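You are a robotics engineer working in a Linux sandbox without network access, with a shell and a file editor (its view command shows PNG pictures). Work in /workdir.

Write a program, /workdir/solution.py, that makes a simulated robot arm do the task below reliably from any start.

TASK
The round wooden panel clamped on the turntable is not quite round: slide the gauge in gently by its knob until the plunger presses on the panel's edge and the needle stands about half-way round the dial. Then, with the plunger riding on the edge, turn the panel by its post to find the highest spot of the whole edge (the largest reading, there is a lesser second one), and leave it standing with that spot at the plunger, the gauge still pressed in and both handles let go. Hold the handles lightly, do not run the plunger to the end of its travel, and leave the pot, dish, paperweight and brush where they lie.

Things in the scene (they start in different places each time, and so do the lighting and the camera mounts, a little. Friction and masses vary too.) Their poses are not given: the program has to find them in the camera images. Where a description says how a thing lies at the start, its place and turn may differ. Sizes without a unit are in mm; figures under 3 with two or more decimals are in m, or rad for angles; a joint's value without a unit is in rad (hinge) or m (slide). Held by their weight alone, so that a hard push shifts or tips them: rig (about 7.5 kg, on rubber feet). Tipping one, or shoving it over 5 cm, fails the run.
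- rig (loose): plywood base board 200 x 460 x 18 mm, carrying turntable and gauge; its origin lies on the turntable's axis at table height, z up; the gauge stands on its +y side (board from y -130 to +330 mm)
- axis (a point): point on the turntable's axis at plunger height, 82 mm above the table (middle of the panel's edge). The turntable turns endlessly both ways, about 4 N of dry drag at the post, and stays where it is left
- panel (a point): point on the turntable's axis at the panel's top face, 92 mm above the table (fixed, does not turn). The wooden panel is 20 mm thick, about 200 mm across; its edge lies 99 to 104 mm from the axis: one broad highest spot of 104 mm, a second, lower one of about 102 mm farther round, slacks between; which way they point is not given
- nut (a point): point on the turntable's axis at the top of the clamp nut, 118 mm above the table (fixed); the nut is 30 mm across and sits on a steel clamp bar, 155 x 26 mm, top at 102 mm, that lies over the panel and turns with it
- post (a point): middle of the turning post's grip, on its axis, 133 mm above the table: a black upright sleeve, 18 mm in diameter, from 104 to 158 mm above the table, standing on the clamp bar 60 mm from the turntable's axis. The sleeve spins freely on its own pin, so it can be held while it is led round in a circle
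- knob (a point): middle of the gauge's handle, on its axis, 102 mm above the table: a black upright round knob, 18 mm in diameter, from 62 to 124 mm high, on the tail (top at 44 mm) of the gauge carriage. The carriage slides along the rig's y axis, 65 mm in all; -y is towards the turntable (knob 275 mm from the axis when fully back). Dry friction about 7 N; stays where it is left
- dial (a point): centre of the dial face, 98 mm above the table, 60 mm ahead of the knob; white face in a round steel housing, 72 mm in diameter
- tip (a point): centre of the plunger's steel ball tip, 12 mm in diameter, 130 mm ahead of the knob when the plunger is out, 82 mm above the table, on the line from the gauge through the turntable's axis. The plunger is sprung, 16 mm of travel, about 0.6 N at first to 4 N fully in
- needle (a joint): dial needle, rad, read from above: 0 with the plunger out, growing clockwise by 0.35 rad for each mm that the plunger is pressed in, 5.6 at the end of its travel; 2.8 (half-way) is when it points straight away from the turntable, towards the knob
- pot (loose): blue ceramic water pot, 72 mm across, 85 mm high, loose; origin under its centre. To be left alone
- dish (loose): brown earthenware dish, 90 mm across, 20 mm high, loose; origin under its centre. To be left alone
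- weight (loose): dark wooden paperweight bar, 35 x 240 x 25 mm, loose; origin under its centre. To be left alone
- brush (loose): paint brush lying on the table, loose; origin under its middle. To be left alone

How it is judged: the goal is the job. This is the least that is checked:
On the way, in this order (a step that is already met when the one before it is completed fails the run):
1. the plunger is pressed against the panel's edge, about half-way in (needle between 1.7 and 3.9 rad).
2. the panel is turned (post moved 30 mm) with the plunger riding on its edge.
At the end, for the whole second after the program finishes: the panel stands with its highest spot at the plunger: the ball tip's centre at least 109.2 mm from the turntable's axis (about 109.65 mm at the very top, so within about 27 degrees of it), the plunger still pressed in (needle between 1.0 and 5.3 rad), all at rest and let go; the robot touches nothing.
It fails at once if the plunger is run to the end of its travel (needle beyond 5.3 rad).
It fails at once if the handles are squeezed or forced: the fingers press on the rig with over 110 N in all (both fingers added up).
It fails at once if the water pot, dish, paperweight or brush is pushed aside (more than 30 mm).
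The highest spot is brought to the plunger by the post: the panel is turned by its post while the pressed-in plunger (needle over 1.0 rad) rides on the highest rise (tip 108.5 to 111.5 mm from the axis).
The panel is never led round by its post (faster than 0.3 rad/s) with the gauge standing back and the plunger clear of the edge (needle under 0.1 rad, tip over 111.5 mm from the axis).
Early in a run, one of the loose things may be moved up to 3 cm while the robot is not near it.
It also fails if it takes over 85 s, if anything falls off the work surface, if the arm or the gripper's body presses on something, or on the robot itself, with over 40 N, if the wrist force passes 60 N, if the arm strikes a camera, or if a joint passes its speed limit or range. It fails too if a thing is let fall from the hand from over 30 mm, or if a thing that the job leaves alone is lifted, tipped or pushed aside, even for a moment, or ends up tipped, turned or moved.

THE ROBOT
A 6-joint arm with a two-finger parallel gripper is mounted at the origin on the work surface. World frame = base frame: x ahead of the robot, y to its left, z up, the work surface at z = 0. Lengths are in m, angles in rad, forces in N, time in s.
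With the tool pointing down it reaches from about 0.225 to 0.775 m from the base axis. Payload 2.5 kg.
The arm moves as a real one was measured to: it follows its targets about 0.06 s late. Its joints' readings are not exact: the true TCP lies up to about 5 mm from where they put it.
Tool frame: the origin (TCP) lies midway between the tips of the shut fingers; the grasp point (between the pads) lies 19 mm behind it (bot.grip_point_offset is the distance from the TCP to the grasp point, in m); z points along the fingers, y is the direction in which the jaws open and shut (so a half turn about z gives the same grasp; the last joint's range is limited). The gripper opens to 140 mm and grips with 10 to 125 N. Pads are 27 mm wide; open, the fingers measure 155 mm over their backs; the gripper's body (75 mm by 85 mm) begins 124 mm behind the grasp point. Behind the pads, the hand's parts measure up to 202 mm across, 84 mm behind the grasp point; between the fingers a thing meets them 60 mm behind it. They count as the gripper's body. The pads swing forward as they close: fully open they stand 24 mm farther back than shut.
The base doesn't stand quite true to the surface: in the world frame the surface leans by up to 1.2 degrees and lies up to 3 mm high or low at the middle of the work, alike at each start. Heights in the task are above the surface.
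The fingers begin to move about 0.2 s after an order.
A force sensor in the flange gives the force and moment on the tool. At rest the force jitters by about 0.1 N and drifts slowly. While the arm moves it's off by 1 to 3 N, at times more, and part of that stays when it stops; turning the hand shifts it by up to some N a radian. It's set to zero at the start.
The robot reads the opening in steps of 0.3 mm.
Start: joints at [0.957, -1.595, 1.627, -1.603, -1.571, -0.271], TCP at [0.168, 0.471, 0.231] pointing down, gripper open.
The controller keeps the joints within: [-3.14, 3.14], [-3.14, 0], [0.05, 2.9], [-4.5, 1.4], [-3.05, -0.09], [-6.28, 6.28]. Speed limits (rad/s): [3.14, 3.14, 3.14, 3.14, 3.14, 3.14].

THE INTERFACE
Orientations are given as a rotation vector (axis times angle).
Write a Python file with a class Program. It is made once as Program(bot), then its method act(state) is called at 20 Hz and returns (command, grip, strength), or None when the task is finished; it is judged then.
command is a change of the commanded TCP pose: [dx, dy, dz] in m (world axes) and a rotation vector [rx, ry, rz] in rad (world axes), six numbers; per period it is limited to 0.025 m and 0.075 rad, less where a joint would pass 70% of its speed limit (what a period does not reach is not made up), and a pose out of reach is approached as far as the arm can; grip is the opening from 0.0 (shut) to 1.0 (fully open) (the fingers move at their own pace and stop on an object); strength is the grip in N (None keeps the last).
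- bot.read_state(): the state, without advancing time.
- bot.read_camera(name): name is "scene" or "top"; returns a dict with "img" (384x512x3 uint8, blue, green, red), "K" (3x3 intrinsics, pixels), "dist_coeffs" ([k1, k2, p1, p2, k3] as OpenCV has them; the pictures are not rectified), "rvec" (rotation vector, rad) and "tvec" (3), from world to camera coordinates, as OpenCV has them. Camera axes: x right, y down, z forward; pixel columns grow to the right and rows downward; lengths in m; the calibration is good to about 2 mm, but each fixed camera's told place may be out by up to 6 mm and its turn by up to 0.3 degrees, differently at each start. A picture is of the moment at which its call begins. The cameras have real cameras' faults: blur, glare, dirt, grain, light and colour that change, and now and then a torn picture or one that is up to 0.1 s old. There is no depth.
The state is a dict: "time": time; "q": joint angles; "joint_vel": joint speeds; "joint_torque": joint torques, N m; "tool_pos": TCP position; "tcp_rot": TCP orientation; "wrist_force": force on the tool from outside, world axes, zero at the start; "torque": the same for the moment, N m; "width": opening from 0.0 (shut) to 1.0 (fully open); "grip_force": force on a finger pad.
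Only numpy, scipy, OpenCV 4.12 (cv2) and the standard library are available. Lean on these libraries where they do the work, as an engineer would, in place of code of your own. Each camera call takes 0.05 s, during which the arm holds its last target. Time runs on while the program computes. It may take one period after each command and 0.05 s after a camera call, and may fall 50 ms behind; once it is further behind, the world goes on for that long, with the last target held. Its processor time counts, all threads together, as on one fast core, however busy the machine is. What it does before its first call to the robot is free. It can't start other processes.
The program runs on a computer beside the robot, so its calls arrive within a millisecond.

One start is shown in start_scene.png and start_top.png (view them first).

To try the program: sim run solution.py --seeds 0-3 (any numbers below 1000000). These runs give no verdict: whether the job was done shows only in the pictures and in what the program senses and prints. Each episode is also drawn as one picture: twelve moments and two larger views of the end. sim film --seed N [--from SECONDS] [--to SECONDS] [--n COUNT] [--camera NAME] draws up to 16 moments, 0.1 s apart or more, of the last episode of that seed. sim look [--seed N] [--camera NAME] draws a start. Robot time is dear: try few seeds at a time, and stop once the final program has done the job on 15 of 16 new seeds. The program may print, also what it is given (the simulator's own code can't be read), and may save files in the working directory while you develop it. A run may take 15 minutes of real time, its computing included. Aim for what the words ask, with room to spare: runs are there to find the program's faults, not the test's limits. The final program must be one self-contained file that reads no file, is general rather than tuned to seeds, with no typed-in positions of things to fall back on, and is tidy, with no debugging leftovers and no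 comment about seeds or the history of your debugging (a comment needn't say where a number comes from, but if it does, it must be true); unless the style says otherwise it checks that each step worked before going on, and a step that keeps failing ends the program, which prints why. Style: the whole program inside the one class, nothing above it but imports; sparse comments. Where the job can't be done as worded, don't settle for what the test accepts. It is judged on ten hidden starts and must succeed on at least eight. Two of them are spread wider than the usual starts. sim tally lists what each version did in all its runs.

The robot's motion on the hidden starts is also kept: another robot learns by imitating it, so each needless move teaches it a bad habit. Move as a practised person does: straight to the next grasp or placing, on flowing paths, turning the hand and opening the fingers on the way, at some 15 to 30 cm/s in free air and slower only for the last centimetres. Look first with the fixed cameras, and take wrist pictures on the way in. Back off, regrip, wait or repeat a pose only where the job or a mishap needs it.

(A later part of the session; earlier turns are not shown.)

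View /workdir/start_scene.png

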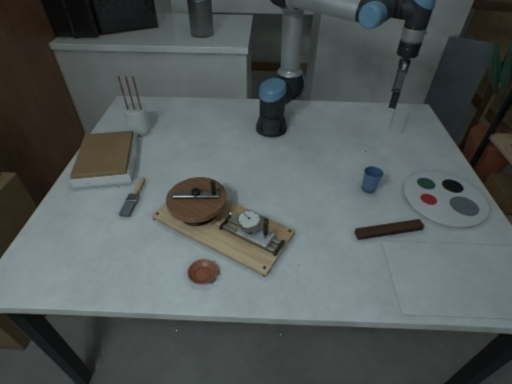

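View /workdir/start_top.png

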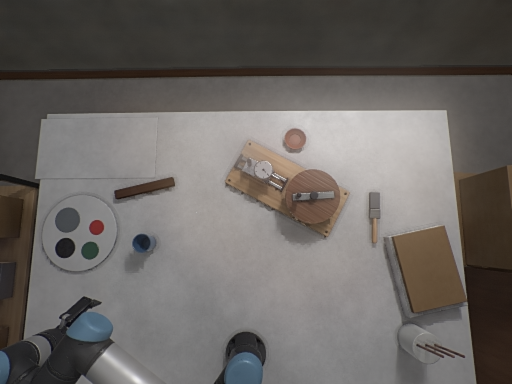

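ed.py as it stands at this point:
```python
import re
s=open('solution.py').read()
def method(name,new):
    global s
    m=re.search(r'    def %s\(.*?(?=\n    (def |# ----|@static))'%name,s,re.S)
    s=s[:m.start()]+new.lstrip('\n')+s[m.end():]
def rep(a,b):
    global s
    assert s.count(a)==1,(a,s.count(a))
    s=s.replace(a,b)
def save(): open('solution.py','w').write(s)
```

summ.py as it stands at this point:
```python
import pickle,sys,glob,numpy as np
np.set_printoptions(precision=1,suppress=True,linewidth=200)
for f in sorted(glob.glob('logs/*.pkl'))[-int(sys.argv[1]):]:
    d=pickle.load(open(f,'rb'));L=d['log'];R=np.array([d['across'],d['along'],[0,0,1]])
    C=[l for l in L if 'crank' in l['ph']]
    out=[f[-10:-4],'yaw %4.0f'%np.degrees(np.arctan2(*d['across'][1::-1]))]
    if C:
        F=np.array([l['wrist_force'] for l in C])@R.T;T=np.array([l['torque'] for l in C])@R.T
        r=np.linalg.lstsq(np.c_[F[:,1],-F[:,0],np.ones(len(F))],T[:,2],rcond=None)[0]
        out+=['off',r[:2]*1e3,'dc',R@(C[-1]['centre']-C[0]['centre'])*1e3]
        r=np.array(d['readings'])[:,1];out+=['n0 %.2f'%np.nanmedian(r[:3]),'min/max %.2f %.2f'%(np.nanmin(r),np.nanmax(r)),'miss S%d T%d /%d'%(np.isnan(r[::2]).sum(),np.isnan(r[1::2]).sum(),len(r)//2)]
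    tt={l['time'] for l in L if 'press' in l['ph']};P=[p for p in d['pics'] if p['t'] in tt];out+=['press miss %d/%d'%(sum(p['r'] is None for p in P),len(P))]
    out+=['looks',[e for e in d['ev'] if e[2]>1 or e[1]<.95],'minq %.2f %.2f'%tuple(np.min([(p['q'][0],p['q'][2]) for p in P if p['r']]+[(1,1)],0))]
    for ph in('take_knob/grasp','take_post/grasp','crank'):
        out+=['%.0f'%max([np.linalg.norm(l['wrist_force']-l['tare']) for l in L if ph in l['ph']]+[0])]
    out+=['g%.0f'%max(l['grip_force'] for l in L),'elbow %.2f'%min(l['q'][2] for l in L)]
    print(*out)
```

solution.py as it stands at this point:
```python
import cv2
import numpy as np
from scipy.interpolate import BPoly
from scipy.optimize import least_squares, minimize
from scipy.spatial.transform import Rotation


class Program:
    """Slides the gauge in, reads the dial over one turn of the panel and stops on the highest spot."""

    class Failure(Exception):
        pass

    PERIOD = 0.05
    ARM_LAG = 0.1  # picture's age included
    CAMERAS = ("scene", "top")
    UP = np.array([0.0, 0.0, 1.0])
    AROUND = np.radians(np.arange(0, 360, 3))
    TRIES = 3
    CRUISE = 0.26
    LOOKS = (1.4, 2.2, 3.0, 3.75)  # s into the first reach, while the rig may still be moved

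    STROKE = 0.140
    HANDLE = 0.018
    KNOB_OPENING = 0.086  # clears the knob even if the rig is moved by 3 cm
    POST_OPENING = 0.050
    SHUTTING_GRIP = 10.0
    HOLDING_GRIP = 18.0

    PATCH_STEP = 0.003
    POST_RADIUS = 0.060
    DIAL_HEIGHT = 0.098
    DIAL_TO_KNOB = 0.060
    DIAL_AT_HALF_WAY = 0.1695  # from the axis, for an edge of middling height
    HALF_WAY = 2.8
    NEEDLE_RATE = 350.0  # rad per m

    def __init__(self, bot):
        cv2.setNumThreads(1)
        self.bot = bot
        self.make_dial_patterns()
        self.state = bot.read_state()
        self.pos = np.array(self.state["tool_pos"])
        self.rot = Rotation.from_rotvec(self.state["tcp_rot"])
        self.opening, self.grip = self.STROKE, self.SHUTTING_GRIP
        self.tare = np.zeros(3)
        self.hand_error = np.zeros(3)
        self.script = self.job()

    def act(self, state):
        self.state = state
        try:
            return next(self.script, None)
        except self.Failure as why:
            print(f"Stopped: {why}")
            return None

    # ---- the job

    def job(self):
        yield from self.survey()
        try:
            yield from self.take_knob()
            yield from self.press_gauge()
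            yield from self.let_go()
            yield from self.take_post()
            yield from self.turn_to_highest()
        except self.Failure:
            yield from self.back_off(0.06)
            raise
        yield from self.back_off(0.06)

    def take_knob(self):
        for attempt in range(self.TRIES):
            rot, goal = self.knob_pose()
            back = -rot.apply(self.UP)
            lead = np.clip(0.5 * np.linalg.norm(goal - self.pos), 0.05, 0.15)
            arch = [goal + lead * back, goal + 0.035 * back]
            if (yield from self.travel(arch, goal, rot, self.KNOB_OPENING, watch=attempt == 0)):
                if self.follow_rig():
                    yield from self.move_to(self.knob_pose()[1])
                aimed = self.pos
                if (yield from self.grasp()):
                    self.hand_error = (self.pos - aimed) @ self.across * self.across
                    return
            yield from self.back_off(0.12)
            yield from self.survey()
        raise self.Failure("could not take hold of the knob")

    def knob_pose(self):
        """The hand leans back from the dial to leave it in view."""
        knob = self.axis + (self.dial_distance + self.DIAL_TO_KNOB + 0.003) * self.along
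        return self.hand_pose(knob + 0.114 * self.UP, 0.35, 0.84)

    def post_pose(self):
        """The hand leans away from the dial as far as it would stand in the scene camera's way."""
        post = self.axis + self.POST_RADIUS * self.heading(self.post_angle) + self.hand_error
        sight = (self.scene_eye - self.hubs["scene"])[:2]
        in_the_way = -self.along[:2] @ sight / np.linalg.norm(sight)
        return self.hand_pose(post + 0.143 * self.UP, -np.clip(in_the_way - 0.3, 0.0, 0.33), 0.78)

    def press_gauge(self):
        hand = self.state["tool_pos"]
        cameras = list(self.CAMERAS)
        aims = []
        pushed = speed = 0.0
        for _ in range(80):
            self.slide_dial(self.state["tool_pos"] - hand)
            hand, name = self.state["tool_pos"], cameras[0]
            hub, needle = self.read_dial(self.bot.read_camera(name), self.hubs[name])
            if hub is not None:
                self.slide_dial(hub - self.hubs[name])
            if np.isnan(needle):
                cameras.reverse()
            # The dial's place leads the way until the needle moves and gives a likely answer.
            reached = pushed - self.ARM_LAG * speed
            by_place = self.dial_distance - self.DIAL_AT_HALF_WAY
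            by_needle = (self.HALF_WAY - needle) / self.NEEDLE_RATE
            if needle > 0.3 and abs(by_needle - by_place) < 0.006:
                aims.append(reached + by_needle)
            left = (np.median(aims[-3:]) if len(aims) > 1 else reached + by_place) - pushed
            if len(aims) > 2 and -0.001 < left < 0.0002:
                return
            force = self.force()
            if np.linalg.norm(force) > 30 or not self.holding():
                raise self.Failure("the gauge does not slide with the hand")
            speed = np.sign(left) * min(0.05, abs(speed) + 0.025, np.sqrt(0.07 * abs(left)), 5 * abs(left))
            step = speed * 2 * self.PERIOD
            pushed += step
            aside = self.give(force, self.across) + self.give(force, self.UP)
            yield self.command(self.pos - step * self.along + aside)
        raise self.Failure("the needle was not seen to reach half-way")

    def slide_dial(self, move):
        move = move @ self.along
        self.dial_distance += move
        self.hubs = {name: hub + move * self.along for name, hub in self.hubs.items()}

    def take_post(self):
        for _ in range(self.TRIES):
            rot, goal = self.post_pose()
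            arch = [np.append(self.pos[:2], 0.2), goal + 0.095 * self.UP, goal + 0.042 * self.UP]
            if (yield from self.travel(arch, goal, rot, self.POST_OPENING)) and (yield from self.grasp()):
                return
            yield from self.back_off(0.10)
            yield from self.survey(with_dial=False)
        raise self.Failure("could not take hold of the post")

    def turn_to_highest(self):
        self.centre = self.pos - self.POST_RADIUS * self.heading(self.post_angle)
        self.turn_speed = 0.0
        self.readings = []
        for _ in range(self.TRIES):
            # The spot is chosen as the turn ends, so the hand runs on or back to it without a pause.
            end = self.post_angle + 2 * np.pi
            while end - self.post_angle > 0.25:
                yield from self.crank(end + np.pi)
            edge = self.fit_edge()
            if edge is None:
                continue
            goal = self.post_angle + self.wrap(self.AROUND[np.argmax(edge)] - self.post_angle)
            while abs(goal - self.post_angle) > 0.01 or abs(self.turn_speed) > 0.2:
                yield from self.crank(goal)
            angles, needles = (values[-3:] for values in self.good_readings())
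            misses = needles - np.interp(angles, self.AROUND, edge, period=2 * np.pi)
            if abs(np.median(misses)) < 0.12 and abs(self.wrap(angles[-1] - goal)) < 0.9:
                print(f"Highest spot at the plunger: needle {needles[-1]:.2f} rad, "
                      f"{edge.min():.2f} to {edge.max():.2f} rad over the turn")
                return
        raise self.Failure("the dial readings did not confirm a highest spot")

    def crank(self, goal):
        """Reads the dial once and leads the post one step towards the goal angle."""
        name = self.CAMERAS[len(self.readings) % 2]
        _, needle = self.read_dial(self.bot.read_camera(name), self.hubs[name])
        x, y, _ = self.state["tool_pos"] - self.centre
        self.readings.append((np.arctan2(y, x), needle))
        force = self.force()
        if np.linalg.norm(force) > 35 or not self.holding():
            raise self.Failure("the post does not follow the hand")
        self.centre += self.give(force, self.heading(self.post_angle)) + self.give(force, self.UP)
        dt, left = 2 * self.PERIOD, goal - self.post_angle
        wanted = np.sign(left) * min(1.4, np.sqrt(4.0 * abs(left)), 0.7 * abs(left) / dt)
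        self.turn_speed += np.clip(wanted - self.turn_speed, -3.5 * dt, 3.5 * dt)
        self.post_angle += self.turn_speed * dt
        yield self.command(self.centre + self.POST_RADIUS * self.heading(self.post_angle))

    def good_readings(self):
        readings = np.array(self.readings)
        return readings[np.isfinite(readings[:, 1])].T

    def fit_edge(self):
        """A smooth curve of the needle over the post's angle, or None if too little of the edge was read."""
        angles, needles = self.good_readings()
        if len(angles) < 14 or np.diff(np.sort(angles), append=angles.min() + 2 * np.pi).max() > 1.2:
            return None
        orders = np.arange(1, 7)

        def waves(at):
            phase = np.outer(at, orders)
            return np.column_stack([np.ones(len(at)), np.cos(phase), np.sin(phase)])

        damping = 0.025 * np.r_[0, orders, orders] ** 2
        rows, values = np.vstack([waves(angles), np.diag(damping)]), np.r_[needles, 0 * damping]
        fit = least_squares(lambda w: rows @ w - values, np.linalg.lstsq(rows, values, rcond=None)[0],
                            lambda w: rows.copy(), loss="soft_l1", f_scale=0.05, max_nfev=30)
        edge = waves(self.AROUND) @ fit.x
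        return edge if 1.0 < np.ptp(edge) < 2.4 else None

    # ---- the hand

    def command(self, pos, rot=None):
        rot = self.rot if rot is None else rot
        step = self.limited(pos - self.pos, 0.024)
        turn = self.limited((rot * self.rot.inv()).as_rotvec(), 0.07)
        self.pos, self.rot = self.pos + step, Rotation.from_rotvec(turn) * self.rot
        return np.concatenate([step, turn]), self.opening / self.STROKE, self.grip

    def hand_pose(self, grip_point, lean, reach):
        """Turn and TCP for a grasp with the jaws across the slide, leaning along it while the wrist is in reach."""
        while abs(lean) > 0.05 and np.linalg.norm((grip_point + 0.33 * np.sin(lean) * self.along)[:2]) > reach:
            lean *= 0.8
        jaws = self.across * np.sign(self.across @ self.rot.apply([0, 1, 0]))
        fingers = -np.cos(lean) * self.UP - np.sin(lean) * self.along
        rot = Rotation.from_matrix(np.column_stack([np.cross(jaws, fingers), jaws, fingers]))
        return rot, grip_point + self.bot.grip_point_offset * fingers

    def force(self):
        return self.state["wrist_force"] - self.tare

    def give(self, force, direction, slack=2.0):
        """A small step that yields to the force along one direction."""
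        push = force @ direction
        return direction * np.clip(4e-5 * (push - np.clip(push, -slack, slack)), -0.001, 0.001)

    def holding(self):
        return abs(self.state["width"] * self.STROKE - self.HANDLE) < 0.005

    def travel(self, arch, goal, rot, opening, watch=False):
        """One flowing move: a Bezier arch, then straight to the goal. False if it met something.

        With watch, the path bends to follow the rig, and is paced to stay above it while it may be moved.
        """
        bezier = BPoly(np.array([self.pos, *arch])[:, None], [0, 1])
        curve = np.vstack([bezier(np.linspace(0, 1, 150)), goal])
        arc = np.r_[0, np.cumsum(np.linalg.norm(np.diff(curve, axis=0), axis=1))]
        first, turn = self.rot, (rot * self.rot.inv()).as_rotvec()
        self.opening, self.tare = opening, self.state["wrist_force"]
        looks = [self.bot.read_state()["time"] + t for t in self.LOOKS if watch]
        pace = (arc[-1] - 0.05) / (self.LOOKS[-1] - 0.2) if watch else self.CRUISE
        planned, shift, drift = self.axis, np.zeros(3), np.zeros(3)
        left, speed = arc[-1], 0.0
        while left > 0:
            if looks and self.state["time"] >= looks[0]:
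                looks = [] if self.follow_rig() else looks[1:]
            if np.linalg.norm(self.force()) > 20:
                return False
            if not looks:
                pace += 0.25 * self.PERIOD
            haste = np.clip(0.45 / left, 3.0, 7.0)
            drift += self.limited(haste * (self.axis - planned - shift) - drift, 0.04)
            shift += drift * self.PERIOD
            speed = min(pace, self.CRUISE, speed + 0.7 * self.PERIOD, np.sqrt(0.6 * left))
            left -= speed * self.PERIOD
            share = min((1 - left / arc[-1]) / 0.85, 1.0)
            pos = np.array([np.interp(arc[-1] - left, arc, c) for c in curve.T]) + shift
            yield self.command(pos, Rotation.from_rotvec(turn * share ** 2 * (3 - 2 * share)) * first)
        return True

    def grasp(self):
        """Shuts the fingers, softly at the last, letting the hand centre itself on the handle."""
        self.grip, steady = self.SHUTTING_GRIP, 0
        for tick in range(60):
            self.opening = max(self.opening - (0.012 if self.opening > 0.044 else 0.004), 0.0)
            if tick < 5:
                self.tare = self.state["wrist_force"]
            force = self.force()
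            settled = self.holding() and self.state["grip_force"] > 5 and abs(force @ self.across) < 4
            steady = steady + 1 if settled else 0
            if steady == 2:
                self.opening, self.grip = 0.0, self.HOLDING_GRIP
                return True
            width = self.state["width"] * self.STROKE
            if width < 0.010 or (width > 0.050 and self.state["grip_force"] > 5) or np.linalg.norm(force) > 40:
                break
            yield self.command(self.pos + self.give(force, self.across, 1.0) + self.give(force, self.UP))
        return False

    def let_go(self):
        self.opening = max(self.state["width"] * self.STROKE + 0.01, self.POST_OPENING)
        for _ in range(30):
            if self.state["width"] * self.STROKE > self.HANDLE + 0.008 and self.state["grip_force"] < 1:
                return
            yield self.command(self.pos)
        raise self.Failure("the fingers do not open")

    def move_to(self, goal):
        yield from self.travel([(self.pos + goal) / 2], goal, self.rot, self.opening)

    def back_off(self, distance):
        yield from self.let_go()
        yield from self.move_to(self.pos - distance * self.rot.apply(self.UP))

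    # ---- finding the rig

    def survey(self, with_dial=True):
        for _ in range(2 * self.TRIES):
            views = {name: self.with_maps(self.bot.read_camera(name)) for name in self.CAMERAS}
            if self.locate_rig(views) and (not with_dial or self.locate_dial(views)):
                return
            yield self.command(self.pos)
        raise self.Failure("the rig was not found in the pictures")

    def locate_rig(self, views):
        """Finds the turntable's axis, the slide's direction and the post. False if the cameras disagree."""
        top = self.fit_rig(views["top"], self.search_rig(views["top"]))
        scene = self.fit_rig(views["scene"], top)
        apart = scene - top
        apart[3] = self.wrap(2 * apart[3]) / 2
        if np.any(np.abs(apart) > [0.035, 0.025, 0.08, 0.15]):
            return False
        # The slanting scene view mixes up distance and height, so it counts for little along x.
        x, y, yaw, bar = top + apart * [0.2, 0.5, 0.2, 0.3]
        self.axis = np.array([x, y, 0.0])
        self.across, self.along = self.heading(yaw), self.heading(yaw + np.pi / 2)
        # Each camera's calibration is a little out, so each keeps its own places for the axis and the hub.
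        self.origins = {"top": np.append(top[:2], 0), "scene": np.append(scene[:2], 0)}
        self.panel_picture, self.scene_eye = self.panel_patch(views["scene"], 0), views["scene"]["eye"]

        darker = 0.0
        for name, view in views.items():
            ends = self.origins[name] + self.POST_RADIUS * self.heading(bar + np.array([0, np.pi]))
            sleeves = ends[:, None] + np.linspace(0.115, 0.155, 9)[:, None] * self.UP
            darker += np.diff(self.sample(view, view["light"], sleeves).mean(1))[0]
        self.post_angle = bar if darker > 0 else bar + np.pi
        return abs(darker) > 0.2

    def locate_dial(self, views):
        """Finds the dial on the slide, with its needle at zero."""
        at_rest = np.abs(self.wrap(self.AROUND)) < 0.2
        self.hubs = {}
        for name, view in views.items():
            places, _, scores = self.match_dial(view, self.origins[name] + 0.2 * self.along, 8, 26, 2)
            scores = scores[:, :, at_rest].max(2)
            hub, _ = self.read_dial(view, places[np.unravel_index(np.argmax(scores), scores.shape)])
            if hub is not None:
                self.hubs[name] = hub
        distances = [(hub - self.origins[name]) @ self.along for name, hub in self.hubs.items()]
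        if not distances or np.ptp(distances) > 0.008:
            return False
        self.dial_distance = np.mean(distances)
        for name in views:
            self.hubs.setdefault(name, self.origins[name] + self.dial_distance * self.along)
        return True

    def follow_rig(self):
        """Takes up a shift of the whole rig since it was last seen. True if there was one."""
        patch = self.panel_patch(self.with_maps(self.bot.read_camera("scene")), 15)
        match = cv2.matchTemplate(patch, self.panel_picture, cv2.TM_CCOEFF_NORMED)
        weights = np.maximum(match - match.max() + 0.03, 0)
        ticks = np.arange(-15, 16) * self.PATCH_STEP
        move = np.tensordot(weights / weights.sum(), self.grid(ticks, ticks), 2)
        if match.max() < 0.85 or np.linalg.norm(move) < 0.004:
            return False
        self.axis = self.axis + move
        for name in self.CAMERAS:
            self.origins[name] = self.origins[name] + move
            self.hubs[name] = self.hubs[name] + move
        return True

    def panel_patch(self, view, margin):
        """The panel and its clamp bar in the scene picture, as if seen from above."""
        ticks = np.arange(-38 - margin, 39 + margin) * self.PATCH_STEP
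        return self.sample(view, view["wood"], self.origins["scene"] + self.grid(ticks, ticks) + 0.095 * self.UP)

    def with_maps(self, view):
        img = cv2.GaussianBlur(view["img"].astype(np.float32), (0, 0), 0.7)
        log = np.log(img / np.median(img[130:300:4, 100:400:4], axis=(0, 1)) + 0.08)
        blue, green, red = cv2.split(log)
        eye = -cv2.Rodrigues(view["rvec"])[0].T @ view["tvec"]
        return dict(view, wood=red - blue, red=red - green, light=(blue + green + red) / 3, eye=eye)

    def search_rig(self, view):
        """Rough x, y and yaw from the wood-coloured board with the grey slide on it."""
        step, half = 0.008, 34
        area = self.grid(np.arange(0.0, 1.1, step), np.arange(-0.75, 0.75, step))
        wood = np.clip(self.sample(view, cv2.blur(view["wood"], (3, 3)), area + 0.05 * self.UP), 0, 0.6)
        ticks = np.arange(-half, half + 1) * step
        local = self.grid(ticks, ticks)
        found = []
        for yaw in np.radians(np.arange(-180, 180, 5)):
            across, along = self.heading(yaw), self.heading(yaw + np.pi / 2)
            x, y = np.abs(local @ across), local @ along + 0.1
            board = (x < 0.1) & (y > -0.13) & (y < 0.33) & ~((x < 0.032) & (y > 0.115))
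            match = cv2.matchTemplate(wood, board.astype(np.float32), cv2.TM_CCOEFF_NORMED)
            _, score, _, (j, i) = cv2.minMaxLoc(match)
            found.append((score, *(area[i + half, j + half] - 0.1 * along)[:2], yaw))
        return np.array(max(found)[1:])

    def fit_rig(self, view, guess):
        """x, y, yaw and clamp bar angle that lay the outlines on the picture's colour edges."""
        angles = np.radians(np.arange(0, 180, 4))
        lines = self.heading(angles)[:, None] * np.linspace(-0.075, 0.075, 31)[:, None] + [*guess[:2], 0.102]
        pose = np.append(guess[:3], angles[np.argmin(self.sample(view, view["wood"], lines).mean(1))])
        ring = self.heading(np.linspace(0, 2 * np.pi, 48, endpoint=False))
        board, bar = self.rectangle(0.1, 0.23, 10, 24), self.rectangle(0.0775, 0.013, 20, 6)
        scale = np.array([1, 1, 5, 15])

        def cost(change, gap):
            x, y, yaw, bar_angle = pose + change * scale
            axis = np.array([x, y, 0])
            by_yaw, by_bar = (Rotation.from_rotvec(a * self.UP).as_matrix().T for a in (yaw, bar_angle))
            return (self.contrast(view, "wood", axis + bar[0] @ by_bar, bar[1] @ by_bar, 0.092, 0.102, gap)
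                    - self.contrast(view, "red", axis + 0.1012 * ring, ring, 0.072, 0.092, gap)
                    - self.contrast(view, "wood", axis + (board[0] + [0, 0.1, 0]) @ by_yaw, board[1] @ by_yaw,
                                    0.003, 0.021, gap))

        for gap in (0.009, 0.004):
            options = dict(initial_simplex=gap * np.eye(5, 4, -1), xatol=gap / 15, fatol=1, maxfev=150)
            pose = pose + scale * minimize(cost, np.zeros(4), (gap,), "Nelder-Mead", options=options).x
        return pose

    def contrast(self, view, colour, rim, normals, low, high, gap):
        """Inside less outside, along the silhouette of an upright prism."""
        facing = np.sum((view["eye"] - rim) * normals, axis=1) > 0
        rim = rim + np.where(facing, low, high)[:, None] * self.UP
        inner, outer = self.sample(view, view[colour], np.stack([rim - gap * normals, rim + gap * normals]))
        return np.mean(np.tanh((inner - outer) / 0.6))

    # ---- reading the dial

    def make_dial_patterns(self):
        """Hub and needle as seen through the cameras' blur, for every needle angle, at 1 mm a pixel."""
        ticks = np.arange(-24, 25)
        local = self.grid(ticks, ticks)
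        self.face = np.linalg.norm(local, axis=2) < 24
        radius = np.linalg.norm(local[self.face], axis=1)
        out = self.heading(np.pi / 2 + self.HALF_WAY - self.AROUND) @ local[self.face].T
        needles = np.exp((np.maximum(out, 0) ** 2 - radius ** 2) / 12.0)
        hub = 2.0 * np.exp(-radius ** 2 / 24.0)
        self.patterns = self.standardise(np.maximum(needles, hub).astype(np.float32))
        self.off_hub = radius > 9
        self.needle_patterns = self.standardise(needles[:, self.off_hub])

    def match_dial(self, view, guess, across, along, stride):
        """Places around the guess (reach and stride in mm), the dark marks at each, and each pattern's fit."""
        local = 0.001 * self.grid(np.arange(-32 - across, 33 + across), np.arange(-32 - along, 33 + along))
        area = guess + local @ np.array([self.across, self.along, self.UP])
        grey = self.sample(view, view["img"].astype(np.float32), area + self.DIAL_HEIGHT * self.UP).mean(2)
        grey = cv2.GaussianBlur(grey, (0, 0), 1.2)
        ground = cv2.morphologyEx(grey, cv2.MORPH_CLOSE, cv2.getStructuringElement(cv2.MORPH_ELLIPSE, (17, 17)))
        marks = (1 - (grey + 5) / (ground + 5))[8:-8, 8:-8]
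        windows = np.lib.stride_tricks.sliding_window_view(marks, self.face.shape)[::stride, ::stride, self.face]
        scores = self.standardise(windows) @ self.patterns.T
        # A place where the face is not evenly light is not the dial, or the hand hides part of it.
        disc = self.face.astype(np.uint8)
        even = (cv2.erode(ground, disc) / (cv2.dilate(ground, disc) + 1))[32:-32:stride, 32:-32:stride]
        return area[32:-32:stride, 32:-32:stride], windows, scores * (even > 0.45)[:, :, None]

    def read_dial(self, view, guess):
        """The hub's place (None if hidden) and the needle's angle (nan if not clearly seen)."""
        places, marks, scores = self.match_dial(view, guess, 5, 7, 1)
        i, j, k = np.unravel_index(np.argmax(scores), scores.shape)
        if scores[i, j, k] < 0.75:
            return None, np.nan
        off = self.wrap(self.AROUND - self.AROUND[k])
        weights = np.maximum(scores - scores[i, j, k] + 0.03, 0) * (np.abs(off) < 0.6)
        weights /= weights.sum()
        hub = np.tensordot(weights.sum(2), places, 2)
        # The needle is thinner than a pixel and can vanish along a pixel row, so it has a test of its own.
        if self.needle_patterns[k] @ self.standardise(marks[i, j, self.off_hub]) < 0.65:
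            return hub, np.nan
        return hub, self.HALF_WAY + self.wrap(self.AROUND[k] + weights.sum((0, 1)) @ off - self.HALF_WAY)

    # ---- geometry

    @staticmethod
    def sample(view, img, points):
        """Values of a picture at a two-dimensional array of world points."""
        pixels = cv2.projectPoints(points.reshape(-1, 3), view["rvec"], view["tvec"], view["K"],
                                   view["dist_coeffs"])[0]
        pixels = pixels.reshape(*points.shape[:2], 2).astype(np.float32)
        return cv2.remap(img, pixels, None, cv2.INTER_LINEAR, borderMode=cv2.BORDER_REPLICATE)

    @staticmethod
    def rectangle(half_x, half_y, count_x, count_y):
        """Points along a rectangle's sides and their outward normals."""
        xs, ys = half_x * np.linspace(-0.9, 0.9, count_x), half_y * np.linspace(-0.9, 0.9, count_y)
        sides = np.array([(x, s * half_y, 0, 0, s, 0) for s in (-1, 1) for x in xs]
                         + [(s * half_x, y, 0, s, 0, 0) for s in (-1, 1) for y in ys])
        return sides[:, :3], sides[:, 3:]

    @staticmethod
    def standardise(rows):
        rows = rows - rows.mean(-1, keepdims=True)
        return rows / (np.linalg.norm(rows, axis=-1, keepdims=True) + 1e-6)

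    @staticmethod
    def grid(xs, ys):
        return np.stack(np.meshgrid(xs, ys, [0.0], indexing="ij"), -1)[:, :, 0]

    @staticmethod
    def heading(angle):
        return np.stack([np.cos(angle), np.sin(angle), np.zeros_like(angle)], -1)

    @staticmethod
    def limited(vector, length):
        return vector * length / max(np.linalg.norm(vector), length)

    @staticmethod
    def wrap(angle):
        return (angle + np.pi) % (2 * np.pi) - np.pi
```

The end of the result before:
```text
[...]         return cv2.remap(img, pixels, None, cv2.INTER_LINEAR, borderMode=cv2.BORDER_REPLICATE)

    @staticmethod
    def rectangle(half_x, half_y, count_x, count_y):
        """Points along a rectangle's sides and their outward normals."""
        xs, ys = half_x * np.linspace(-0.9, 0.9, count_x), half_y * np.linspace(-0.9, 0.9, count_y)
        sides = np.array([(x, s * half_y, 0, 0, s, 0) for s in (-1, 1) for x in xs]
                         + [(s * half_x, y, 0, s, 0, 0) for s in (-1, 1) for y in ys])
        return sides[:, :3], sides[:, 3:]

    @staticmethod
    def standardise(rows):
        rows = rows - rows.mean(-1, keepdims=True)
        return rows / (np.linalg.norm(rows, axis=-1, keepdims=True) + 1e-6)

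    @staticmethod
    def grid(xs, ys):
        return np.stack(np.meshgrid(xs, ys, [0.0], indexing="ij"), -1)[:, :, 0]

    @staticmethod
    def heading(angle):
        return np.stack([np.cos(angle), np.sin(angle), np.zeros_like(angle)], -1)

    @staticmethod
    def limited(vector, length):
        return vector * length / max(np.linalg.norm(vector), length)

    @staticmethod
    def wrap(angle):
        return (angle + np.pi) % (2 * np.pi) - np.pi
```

```bash
cd /workdir; cat > e8.py <<'E'
from ed import *
import ed,re
m=re.search(r'    def knob_pose.*?(?=    def press_gauge)',ed.s,re.S);ed.s=ed.s.replace(m.group(0),'')
rep('''    def hand_pose(''','''    def knob_pose(self):
        """The hand leans back from the dial to leave it in view."""
        knob = self.axis + (self.dial_distance + self.DIAL_TO_KNOB + 0.003) * self.along
        return self.hand_pose(knob + 0.114 * self.UP, self.lean_in_reach(0.35, knob, 0.0))

    def post_pose(self):
        """The hand leans away from the dial as far as it would stand in the scene camera's way."""
        post = self.axis + self.POST_RADIUS * self.heading(self.post_angle) + self.hand_error
        sight = (self.scene_eye - self.hubs["scene"])[:2]
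        lean = -np.clip(-self.along[:2] @ sight / np.linalg.norm(sight) - 0.3, 0.0, 0.33)
        return self.hand_pose(post + 0.143 * self.UP, self.lean_in_reach(lean, self.axis, self.POST_RADIUS))

    def lean_in_reach(self, lean, place, radius):
        """Lessens the lean until the wrist can reach everywhere within the radius of the place."""
        while abs(lean) > 0.02 and np.linalg.norm(place + 0.33 * np.sin(lean) * self.along) + radius > 0.81:
            lean *= 0.9
        return lean

    def hand_pose(''')
method('hand_pose','''
    def hand_pose(self, grip_point, lean):
        """Turn and TCP for a grasp with the jaws across the slide, leaning along it."""
        jaws = self.across * np.sign(self.across @ self.rot.apply([0, 1, 0]))
        fingers = -np.cos(lean) * self.UP - np.sin(lean) * self.along
        rot = Rotation.from_matrix(np.column_stack([np.cross(jaws, fingers), jaws, fingers]))
        return rot, grip_point + self.bot.grip_point_offset * fingers
''')
method('grasp','''
    def grasp(self):
        """Shuts the fingers, softly at the last, letting the hand centre itself on the handle."""
        self.grip, steady = self.SHUTTING_GRIP, 0
        aim, rot = self.pos, self.rot
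        for tick in range(60):
            self.opening = max(self.opening - (0.012 if self.opening > 0.044 else 0.004), 0.0)
            if tick <= 4:
                self.tare = self.state["wrist_force"]
            if tick == 4:
                # At rest and still free, the arm shows any step that the controller cut short.
                self.take_pose()
            force, width = self.force(), self.state["width"] * self.STROKE
            gripping = self.state["grip_force"] > 5
            steady = steady + 1 if gripping and self.holding() and abs(force @ self.across) < 4 else 0
            if steady == 2:
                self.opening, self.grip = 0.0, self.HOLDING_GRIP
                return True
            if width < 0.010 or (gripping and width > 0.050) or np.linalg.norm(force) > 40:
                break
            aim = aim + self.give(force, self.across, 1.0) + self.give(force, self.UP)
            yield self.command(aim, rot)
        return False
''')
rep('''        self.pos = np.array(self.state["tool_pos"])
        self.rot = Rotation.from_rotvec(self.state["tcp_rot"])
''','''        self.take_pose()
''')
rep('''    def command(self''','''    def take_pose(self):
        self.pos, self.rot = np.array(self.state["tool_pos"]), Rotation.from_rotvec(self.state["tcp_rot"])

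    def command(self''')
rep("    ARM_LAG = 0.1  # picture's age included","    ARM_LAG = 0.1  # s by which the gauge in a picture trails the hand's target")
rep("self.hand_error = (self.pos - aimed) @ self.across * self.across","self.hand_error = ((self.pos - aimed) @ self.across) * self.across")
save()
E
python3 e8.py; rm logs/*; cat solution.py tail.txt > dev.py; cat >> dev.py <<'E'
    nk = npo = 0
    def knob_pose(s):
        r, g = super().knob_pose(); s.nk += 1
        return r, g + (s.nk == 1) * 0.03 * s.along
    def post_pose(s):
        s.npo += 1
        if s.npo == 1: s.post_angle += np.pi
        return super().post_pose()
E
sim run dev.py --seeds 13,2 | grep -v -e printed; cat solution.py tail.txt > dev2.py; echo "    LOOKS = (1.0, 2.4)" >> dev2.py;  sim run dev2.py --seeds 7 | grep -v -e drawn -e printed; python3 summ.py 3
```

```text
seed 13: ran (23.32 s, 0.17 s of it while the program computed)
  peaks (forces smoothed over 0.04 s; joint_speed as a share of its limit): {'wrist_N': 22.34, 'joint_speed': 0.31}
    Highest spot at the plunger: needle 3.75 rad, 2.16 to 3.77 rad over the turn
    logs/r1799223092755676791.pkl hand_error [-1.7 -0.5 -0. ] dial 168.5
seed 2: ran (16.42 s, 0.57 s of it while the program computed)
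  peaks (forces smoothed over 0.04 s; joint_speed as a share of its limit): {'wrist_N': 9.96, 'joint_speed': 0.46}
    Stopped: the rig was not found in the pictures
    logs/r1799223093171787940.pkl hand_error [ 0.1 -0.1  0. ] dial 170.9
seed 2 drawn, picture: /workdir/pics/film_108_2.png
seed 13 drawn, picture: /workdir/pics/film_108_13.png
2 run
seed 7: ran (18.47 s, 0.12 s of it while the program computed)
  peaks (forces smoothed over 0.04 s; joint_speed as a share of its limit): {'wrist_N': 20.13, 'joint_speed': 0.24}
    Highest spot at the plunger: needle 4.03 rad, 2.43 to 4.02 rad over the turn
    logs/r1799223167468055006.pkl hand_error [5.6 0.5 0. ] dial 170.7
1 run
676791 yaw   15 off [ 0.5 16.1] dc [-3.7  2.2 -0.2] n0 2.70 min/max 2.13 3.81 miss S2 T3 /31 press miss 5/17 looks [(1.6, 1, 27, 227)] minq 0.00 0.00 25 5 18 g21 elbow 1.59
787940 yaw  -30 press miss 2/15 looks [(1.6, 1, 17, 229)] minq 0.00 0.00 3 1 0 g20 elbow 0.31
055006 yaw    5 off [-0.8 11.9] dc [-3.   0.3 -0. ] n0 2.87 min/max 2.35 4.03 miss S1 T6 /34 press miss 0/19 looks [(3.2, 1, 15, 96)] minq 0.00 0.00 21 3 17 g21 elbow 1.22
```

```bash
cd /workdir; cat > e9.py <<'E'
from ed import *
rep('''            yield from self.back_off(0.12)
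''','''            yield from self.stand_clear()
''')
rep('''            yield from self.back_off(0.10)
''','''            yield from self.stand_clear()
''')
rep('''
    # ---- finding the rig
''','''
    def stand_clear(self):
        """After a miss, takes the arm out of the cameras' way."""
        yield from self.back_off(0.06)
        pos, rot = self.home
        yield from self.travel([np.append(self.pos[:2], pos[2])], pos, rot, self.opening)

    # ---- finding the rig
''')
rep('''        self.take_pose()
        self.opening, self.grip''','''        self.take_pose()
        self.home = self.pos, self.rot
        self.opening, self.grip''')
rep('''        lean = -np.clip(-self.along[:2] @ sight / np.linalg.norm(sight) - 0.3, 0.0, 0.33)
''','''        in_the_way = -self.along[:2] @ sight / np.linalg.norm(sight)
        lean = -np.interp(in_the_way, [0.4, 0.65], [0.0, 0.33])
''')
save()
E
python3 e9.py; (cat solution.py tail.txt; tail -8 dev.py) > dev2.py; sim run dev2.py --seeds 2 | grep -v -e printed -e drawn; python3 summ.py 1; sim run solution.py --seeds 100-107 | grep -v -e printed
```

```text
seed 2: ran (34.18 s, 0.18 s of it while the program computed)
  peaks (forces smoothed over 0.04 s; joint_speed as a share of its limit): {'wrist_N': 13.87, 'joint_speed': 0.47}
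    Highest spot at the plunger: needle 3.28 rad, 1.72 to 3.27 rad over the turn
    logs/r1799223253434953063.pkl hand_error [ 0.2 -0.1  0. ] dial 172.4
1 run
953063 yaw  -30 off [-1.3 -4. ] dc [-1.7 -0.1 -1.2] n0 2.65 min/max 1.64 3.28 miss S2 T0 /34 press miss 2/16 looks [(1.6, 1, 17, 229)] minq 0.00 0.00 4 5 17 g20 elbow 0.45
seed 100: ran (17.87 s, 0.07 s of it while the program computed)
  peaks (forces smoothed over 0.04 s; joint_speed as a share of its limit): {'wrist_N': 18.16, 'joint_speed': 0.21}
    Highest spot at the plunger: needle 3.43 rad, 1.87 to 3.45 rad over the turn
seed 101: ran (18.8 s, 0.1 s of it while the program computed)
  peaks (forces smoothed over 0.04 s; joint_speed as a share of its limit): {'wrist_N': 12.73, 'joint_speed': 0.29}
    Highest spot at the plunger: needle 4.05 rad, 2.47 to 4.05 rad over the turn
seed 102: ran (17.84 s, 0.19 s of it while the program computed)
  peaks (forces smoothed over 0.04 s; joint_speed as a share of its limit): {'wrist_N': 23.39, 'joint_speed': 0.32}
    Highest spot at the plunger: needle 3.36 rad, 1.78 to 3.39 rad over the turn
seed 103: ran (17.4 s, 0.25 s of it while the program computed)
  peaks (forces smoothed over 0.04 s; joint_speed as a share of its limit): {'wrist_N': 14.8, 'joint_speed': 0.33}
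    Highest spot at the plunger: needle 3.76 rad, 2.20 to 3.76 rad over the turn
seed 104: ran (19.6 s)
  peaks (forces smoothed over 0.04 s; joint_speed as a share of its limit): {'wrist_N': 20.1, 'joint_speed': 0.26}
    Highest spot at the plunger: needle 3.71 rad, 2.13 to 3.73 rad over the turn
seed 105: ran (17.84 s, 0.14 s of it while the program computed)
  peaks (forces smoothed over 0.04 s; joint_speed as a share of its limit): {'wrist_N': 21.23, 'joint_speed': 0.25}
    Highest spot at the plunger: needle 3.75 rad, 2.18 to 3.78 rad over the turn
seed 106: ran (17.4 s)
  peaks (forces smoothed over 0.04 s; joint_speed as a share of its limit): {'wrist_N': 19.4, 'joint_speed': 0.21}
    Highest spot at the plunger: needle 3.47 rad, 1.92 to 3.47 rad over the turn
seed 107: ran (19.5 s, 0.1 s of it while the program computed)
  peaks (forces smoothed over 0.04 s; joint_speed as a share of its limit): {'wrist_N': 13.29, 'joint_speed': 0.2}
    Highest spot at the plunger: needle 3.45 rad, 1.90 to 3.46 rad over the turn
seed 100 drawn, picture: /workdir/pics/film_118_100.png
seed 101 drawn, picture: /workdir/pics/film_118_101.png
seed 102 drawn, picture: /workdir/pics/film_118_102.png
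seed 103 drawn, picture: /workdir/pics/film_118_103.png
seed 104 drawn, picture: /workdir/pics/film_118_104.png
seed 105 drawn, picture: /workdir/pics/film_118_105.png
seed 106 drawn, picture: /workdir/pics/film_118_106.png
seed 107 drawn, picture: /workdir/pics/film_118_107.png
8 run
```

```bash
cd /workdir; sim run solution.py --seeds 108-115 | grep -v -e printed -e drawn; python3 - <<'E'
import cv2,glob,numpy as np
o=[]
for k in range(100,116):
    im=cv2.imread(glob.glob(f'pics/film_*_{k}.png')[-1]);c=cv2.resize(im[675+110:675+330,600+130:600+470],None,fx=1.4,fy=1.4,interpolation=2)
    cv2.putText(c,str(k),(4,16),0,.6,(0,255,255));o.append(c)
cv2.imwrite('o.png',np.vstack([np.hstack(o[i:i+4]) for i in range(0,16,4)]))
E
sim tally | tail -25
```

View /workdir/o.png

View /workdir/pics/film_118_103.png

```text
seed 108: ran (18.34 s, 0.09 s of it while the program computed)
  peaks (forces smoothed over 0.04 s; joint_speed as a share of its limit): {'wrist_N': 18.1, 'joint_speed': 0.21}
    Highest spot at the plunger: needle 4.15 rad, 2.66 to 4.15 rad over the turn
seed 109: ran (18.79 s, 0.09 s of it while the program computed)
  peaks (forces smoothed over 0.04 s; joint_speed as a share of its limit): {'wrist_N': 20.49, 'joint_speed': 0.29}
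    Highest spot at the plunger: needle 3.35 rad, 1.78 to 3.37 rad over the turn
seed 110: ran (19.31 s, 0.11 s of it while the program computed)
  peaks (forces smoothed over 0.04 s; joint_speed as a share of its limit): {'wrist_N': 19.78, 'joint_speed': 0.21}
    Highest spot at the plunger: needle 4.24 rad, 2.70 to 4.22 rad over the turn
seed 111: ran (17.76 s, 0.11 s of it while the program computed)
  peaks (forces smoothed over 0.04 s; joint_speed as a share of its limit): {'wrist_N': 14.28, 'joint_speed': 0.32}
    Highest spot at the plunger: needle 3.43 rad, 1.90 to 3.48 rad over the turn
seed 112: ran (18.22 s, 0.22 s of it while the program computed)
  peaks (forces smoothed over 0.04 s; joint_speed as a share of its limit): {'wrist_N': 17.23, 'joint_speed': 0.25}
    Highest spot at the plunger: needle 3.76 rad, 2.17 to 3.80 rad over the turn
seed 113: ran (19.59 s, 0.09 s of it while the program computed)
  peaks (forces smoothed over 0.04 s; joint_speed as a share of its limit): {'wrist_N': 22.35, 'joint_speed': 0.32}
    Highest spot at the plunger: needle 3.51 rad, 1.94 to 3.49 rad over the turn
seed 114: ran (19.04 s, 0.09 s of it while the program computed)
  peaks (forces smoothed over 0.04 s; joint_speed as a share of its limit): {'wrist_N': 19.78, 'joint_speed': 0.22}
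    Highest spot at the plunger: needle 3.31 rad, 1.75 to 3.33 rad over the turn
seed 115: ran (18.09 s, 0.09 s of it while the program computed)
  peaks (forces smoothed over 0.04 s; joint_speed as a share of its limit): {'wrist_N': 13.26, 'joint_speed': 0.2}
    Highest spot at the plunger: needle 3.33 rad, 1.72 to 3.32 rad over the turn
8 run
versions 1-7: 51 runs
version 8, watch.py: 8 runs, on seeds 0,4-7,10-12; peak wrist force 62 N, highest fall 0 mm, largest shift of a thing to be left alone 0 mm
version 9, watch.py: 2 runs, on seeds 0,5; peak wrist force 1 N, highest fall 0 mm, largest shift of a thing to be left alone 0 mm
version 10, watch.py: 20 runs, on seeds 0,4-6,13-28; peak wrist force 1 N, highest fall 0 mm, largest shift of a thing to be left alone 0 mm
version 11, dev.py: 4 runs, on seeds 0,4-6; peak wrist force 53 N, highest fall 0 mm, largest shift of a thing to be left alone 0 mm
version 12, dev.py: 8 runs, on seeds 5,7-13; peak wrist force 38 N, highest fall 0 mm, largest shift of a thing to be left alone 0 mm
version 13, dev.py: 1 runs, on seeds 5; peak wrist force 20 N, highest fall 0 mm, largest shift of a thing to be left alone 0 mm
version 14, dev.py: 8 runs, on seeds 5,9,14-15,19,22,25-26; peak wrist force 22 N, highest fall 0 mm, largest shift of a thing to be left alone 0 mm
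version 15, dev.py: 4 runs, on seeds 9,14,16-17; peak wrist force 22 N, highest fall 0 mm, largest shift of a thing to be left alone 0 mm
version 16, dev.py: 2 runs, on seeds 2,13; peak wrist force 22 N, highest fall 0 mm, largest shift of a thing to be left alone 0 mm
version 17, dev2.py: 1 runs, on seeds 7; peak wrist force 20 N, highest fall 0 mm, largest shift of a thing to be left alone 0 mm
version 18, dev2.py: 1 runs, on seeds 2; peak wrist force 14 N, highest fall 0 mm, largest shift of a thing to be left alone 0 mm
version 19, solution.py as it stands: 16 runs, on seeds 100-115; peak wrist force 23 N, highest fall 0 mm, largest shift of a thing to be left alone 0 mm
```

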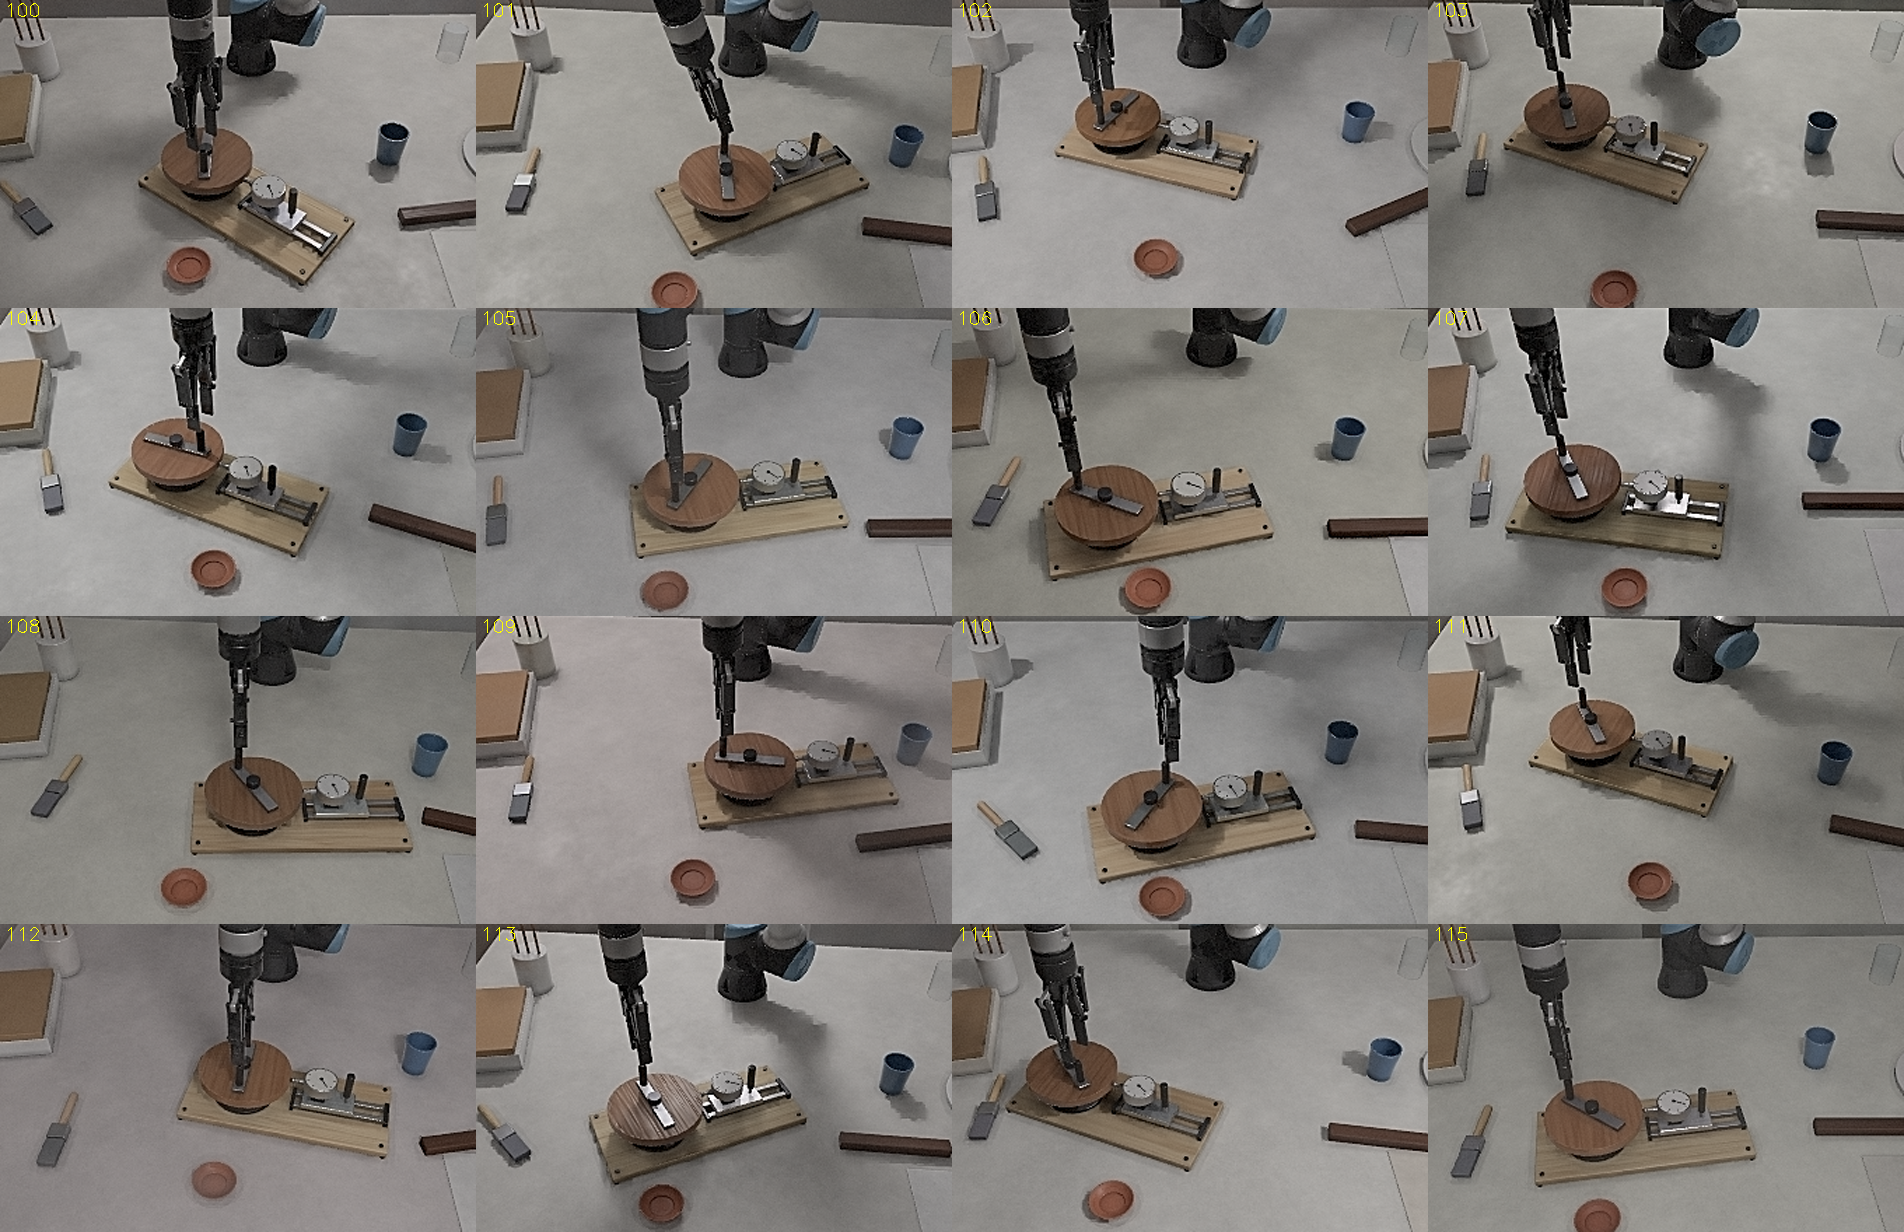

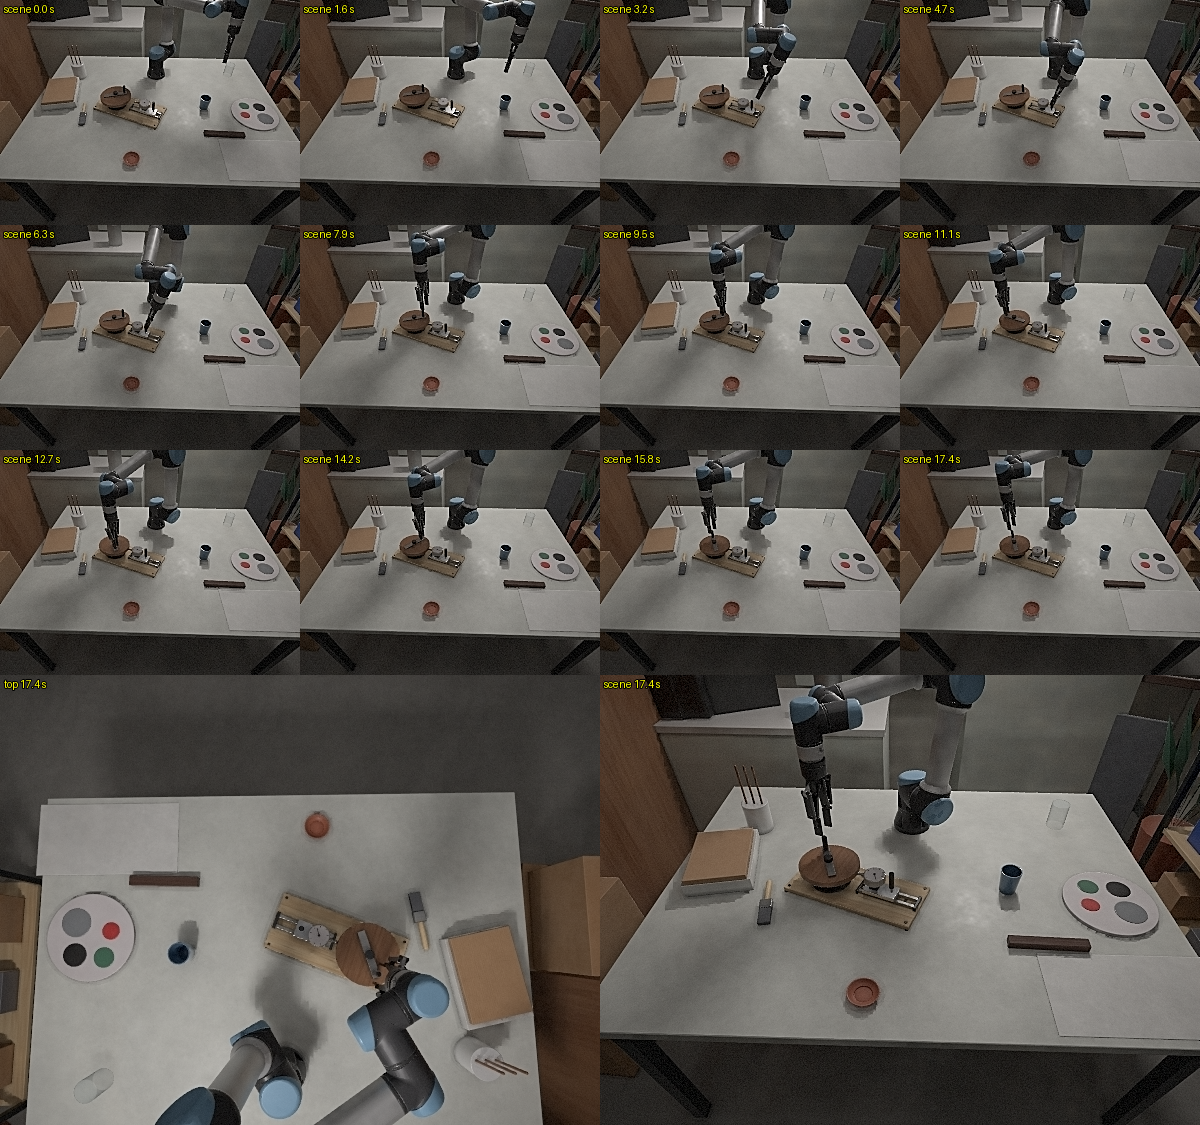

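```bash
cd /workdir; grep -n -i -E "seed|debug|quality|pickle|open\(" solution.py; rm -rf logs w data __pycache__ e[0-9].py t[0-9].py ed.py v.py v2.py p0.py per.py res.pkl grab.py watch.py dev.py dev2.py tail.txt show.py summ.py plot.py o.png o1.png p.png z.png c.png c_*.png all_*.png; ls; sim tally | tail -1
```

```text
pics
solution.py
start_scene.png
start_top.png
version 19, solution.py as it stands: 16 runs, on seeds 100-115; peak wrist force 23 N, highest fall 0 mm, largest shift of a thing to be left alone 0 mm
```

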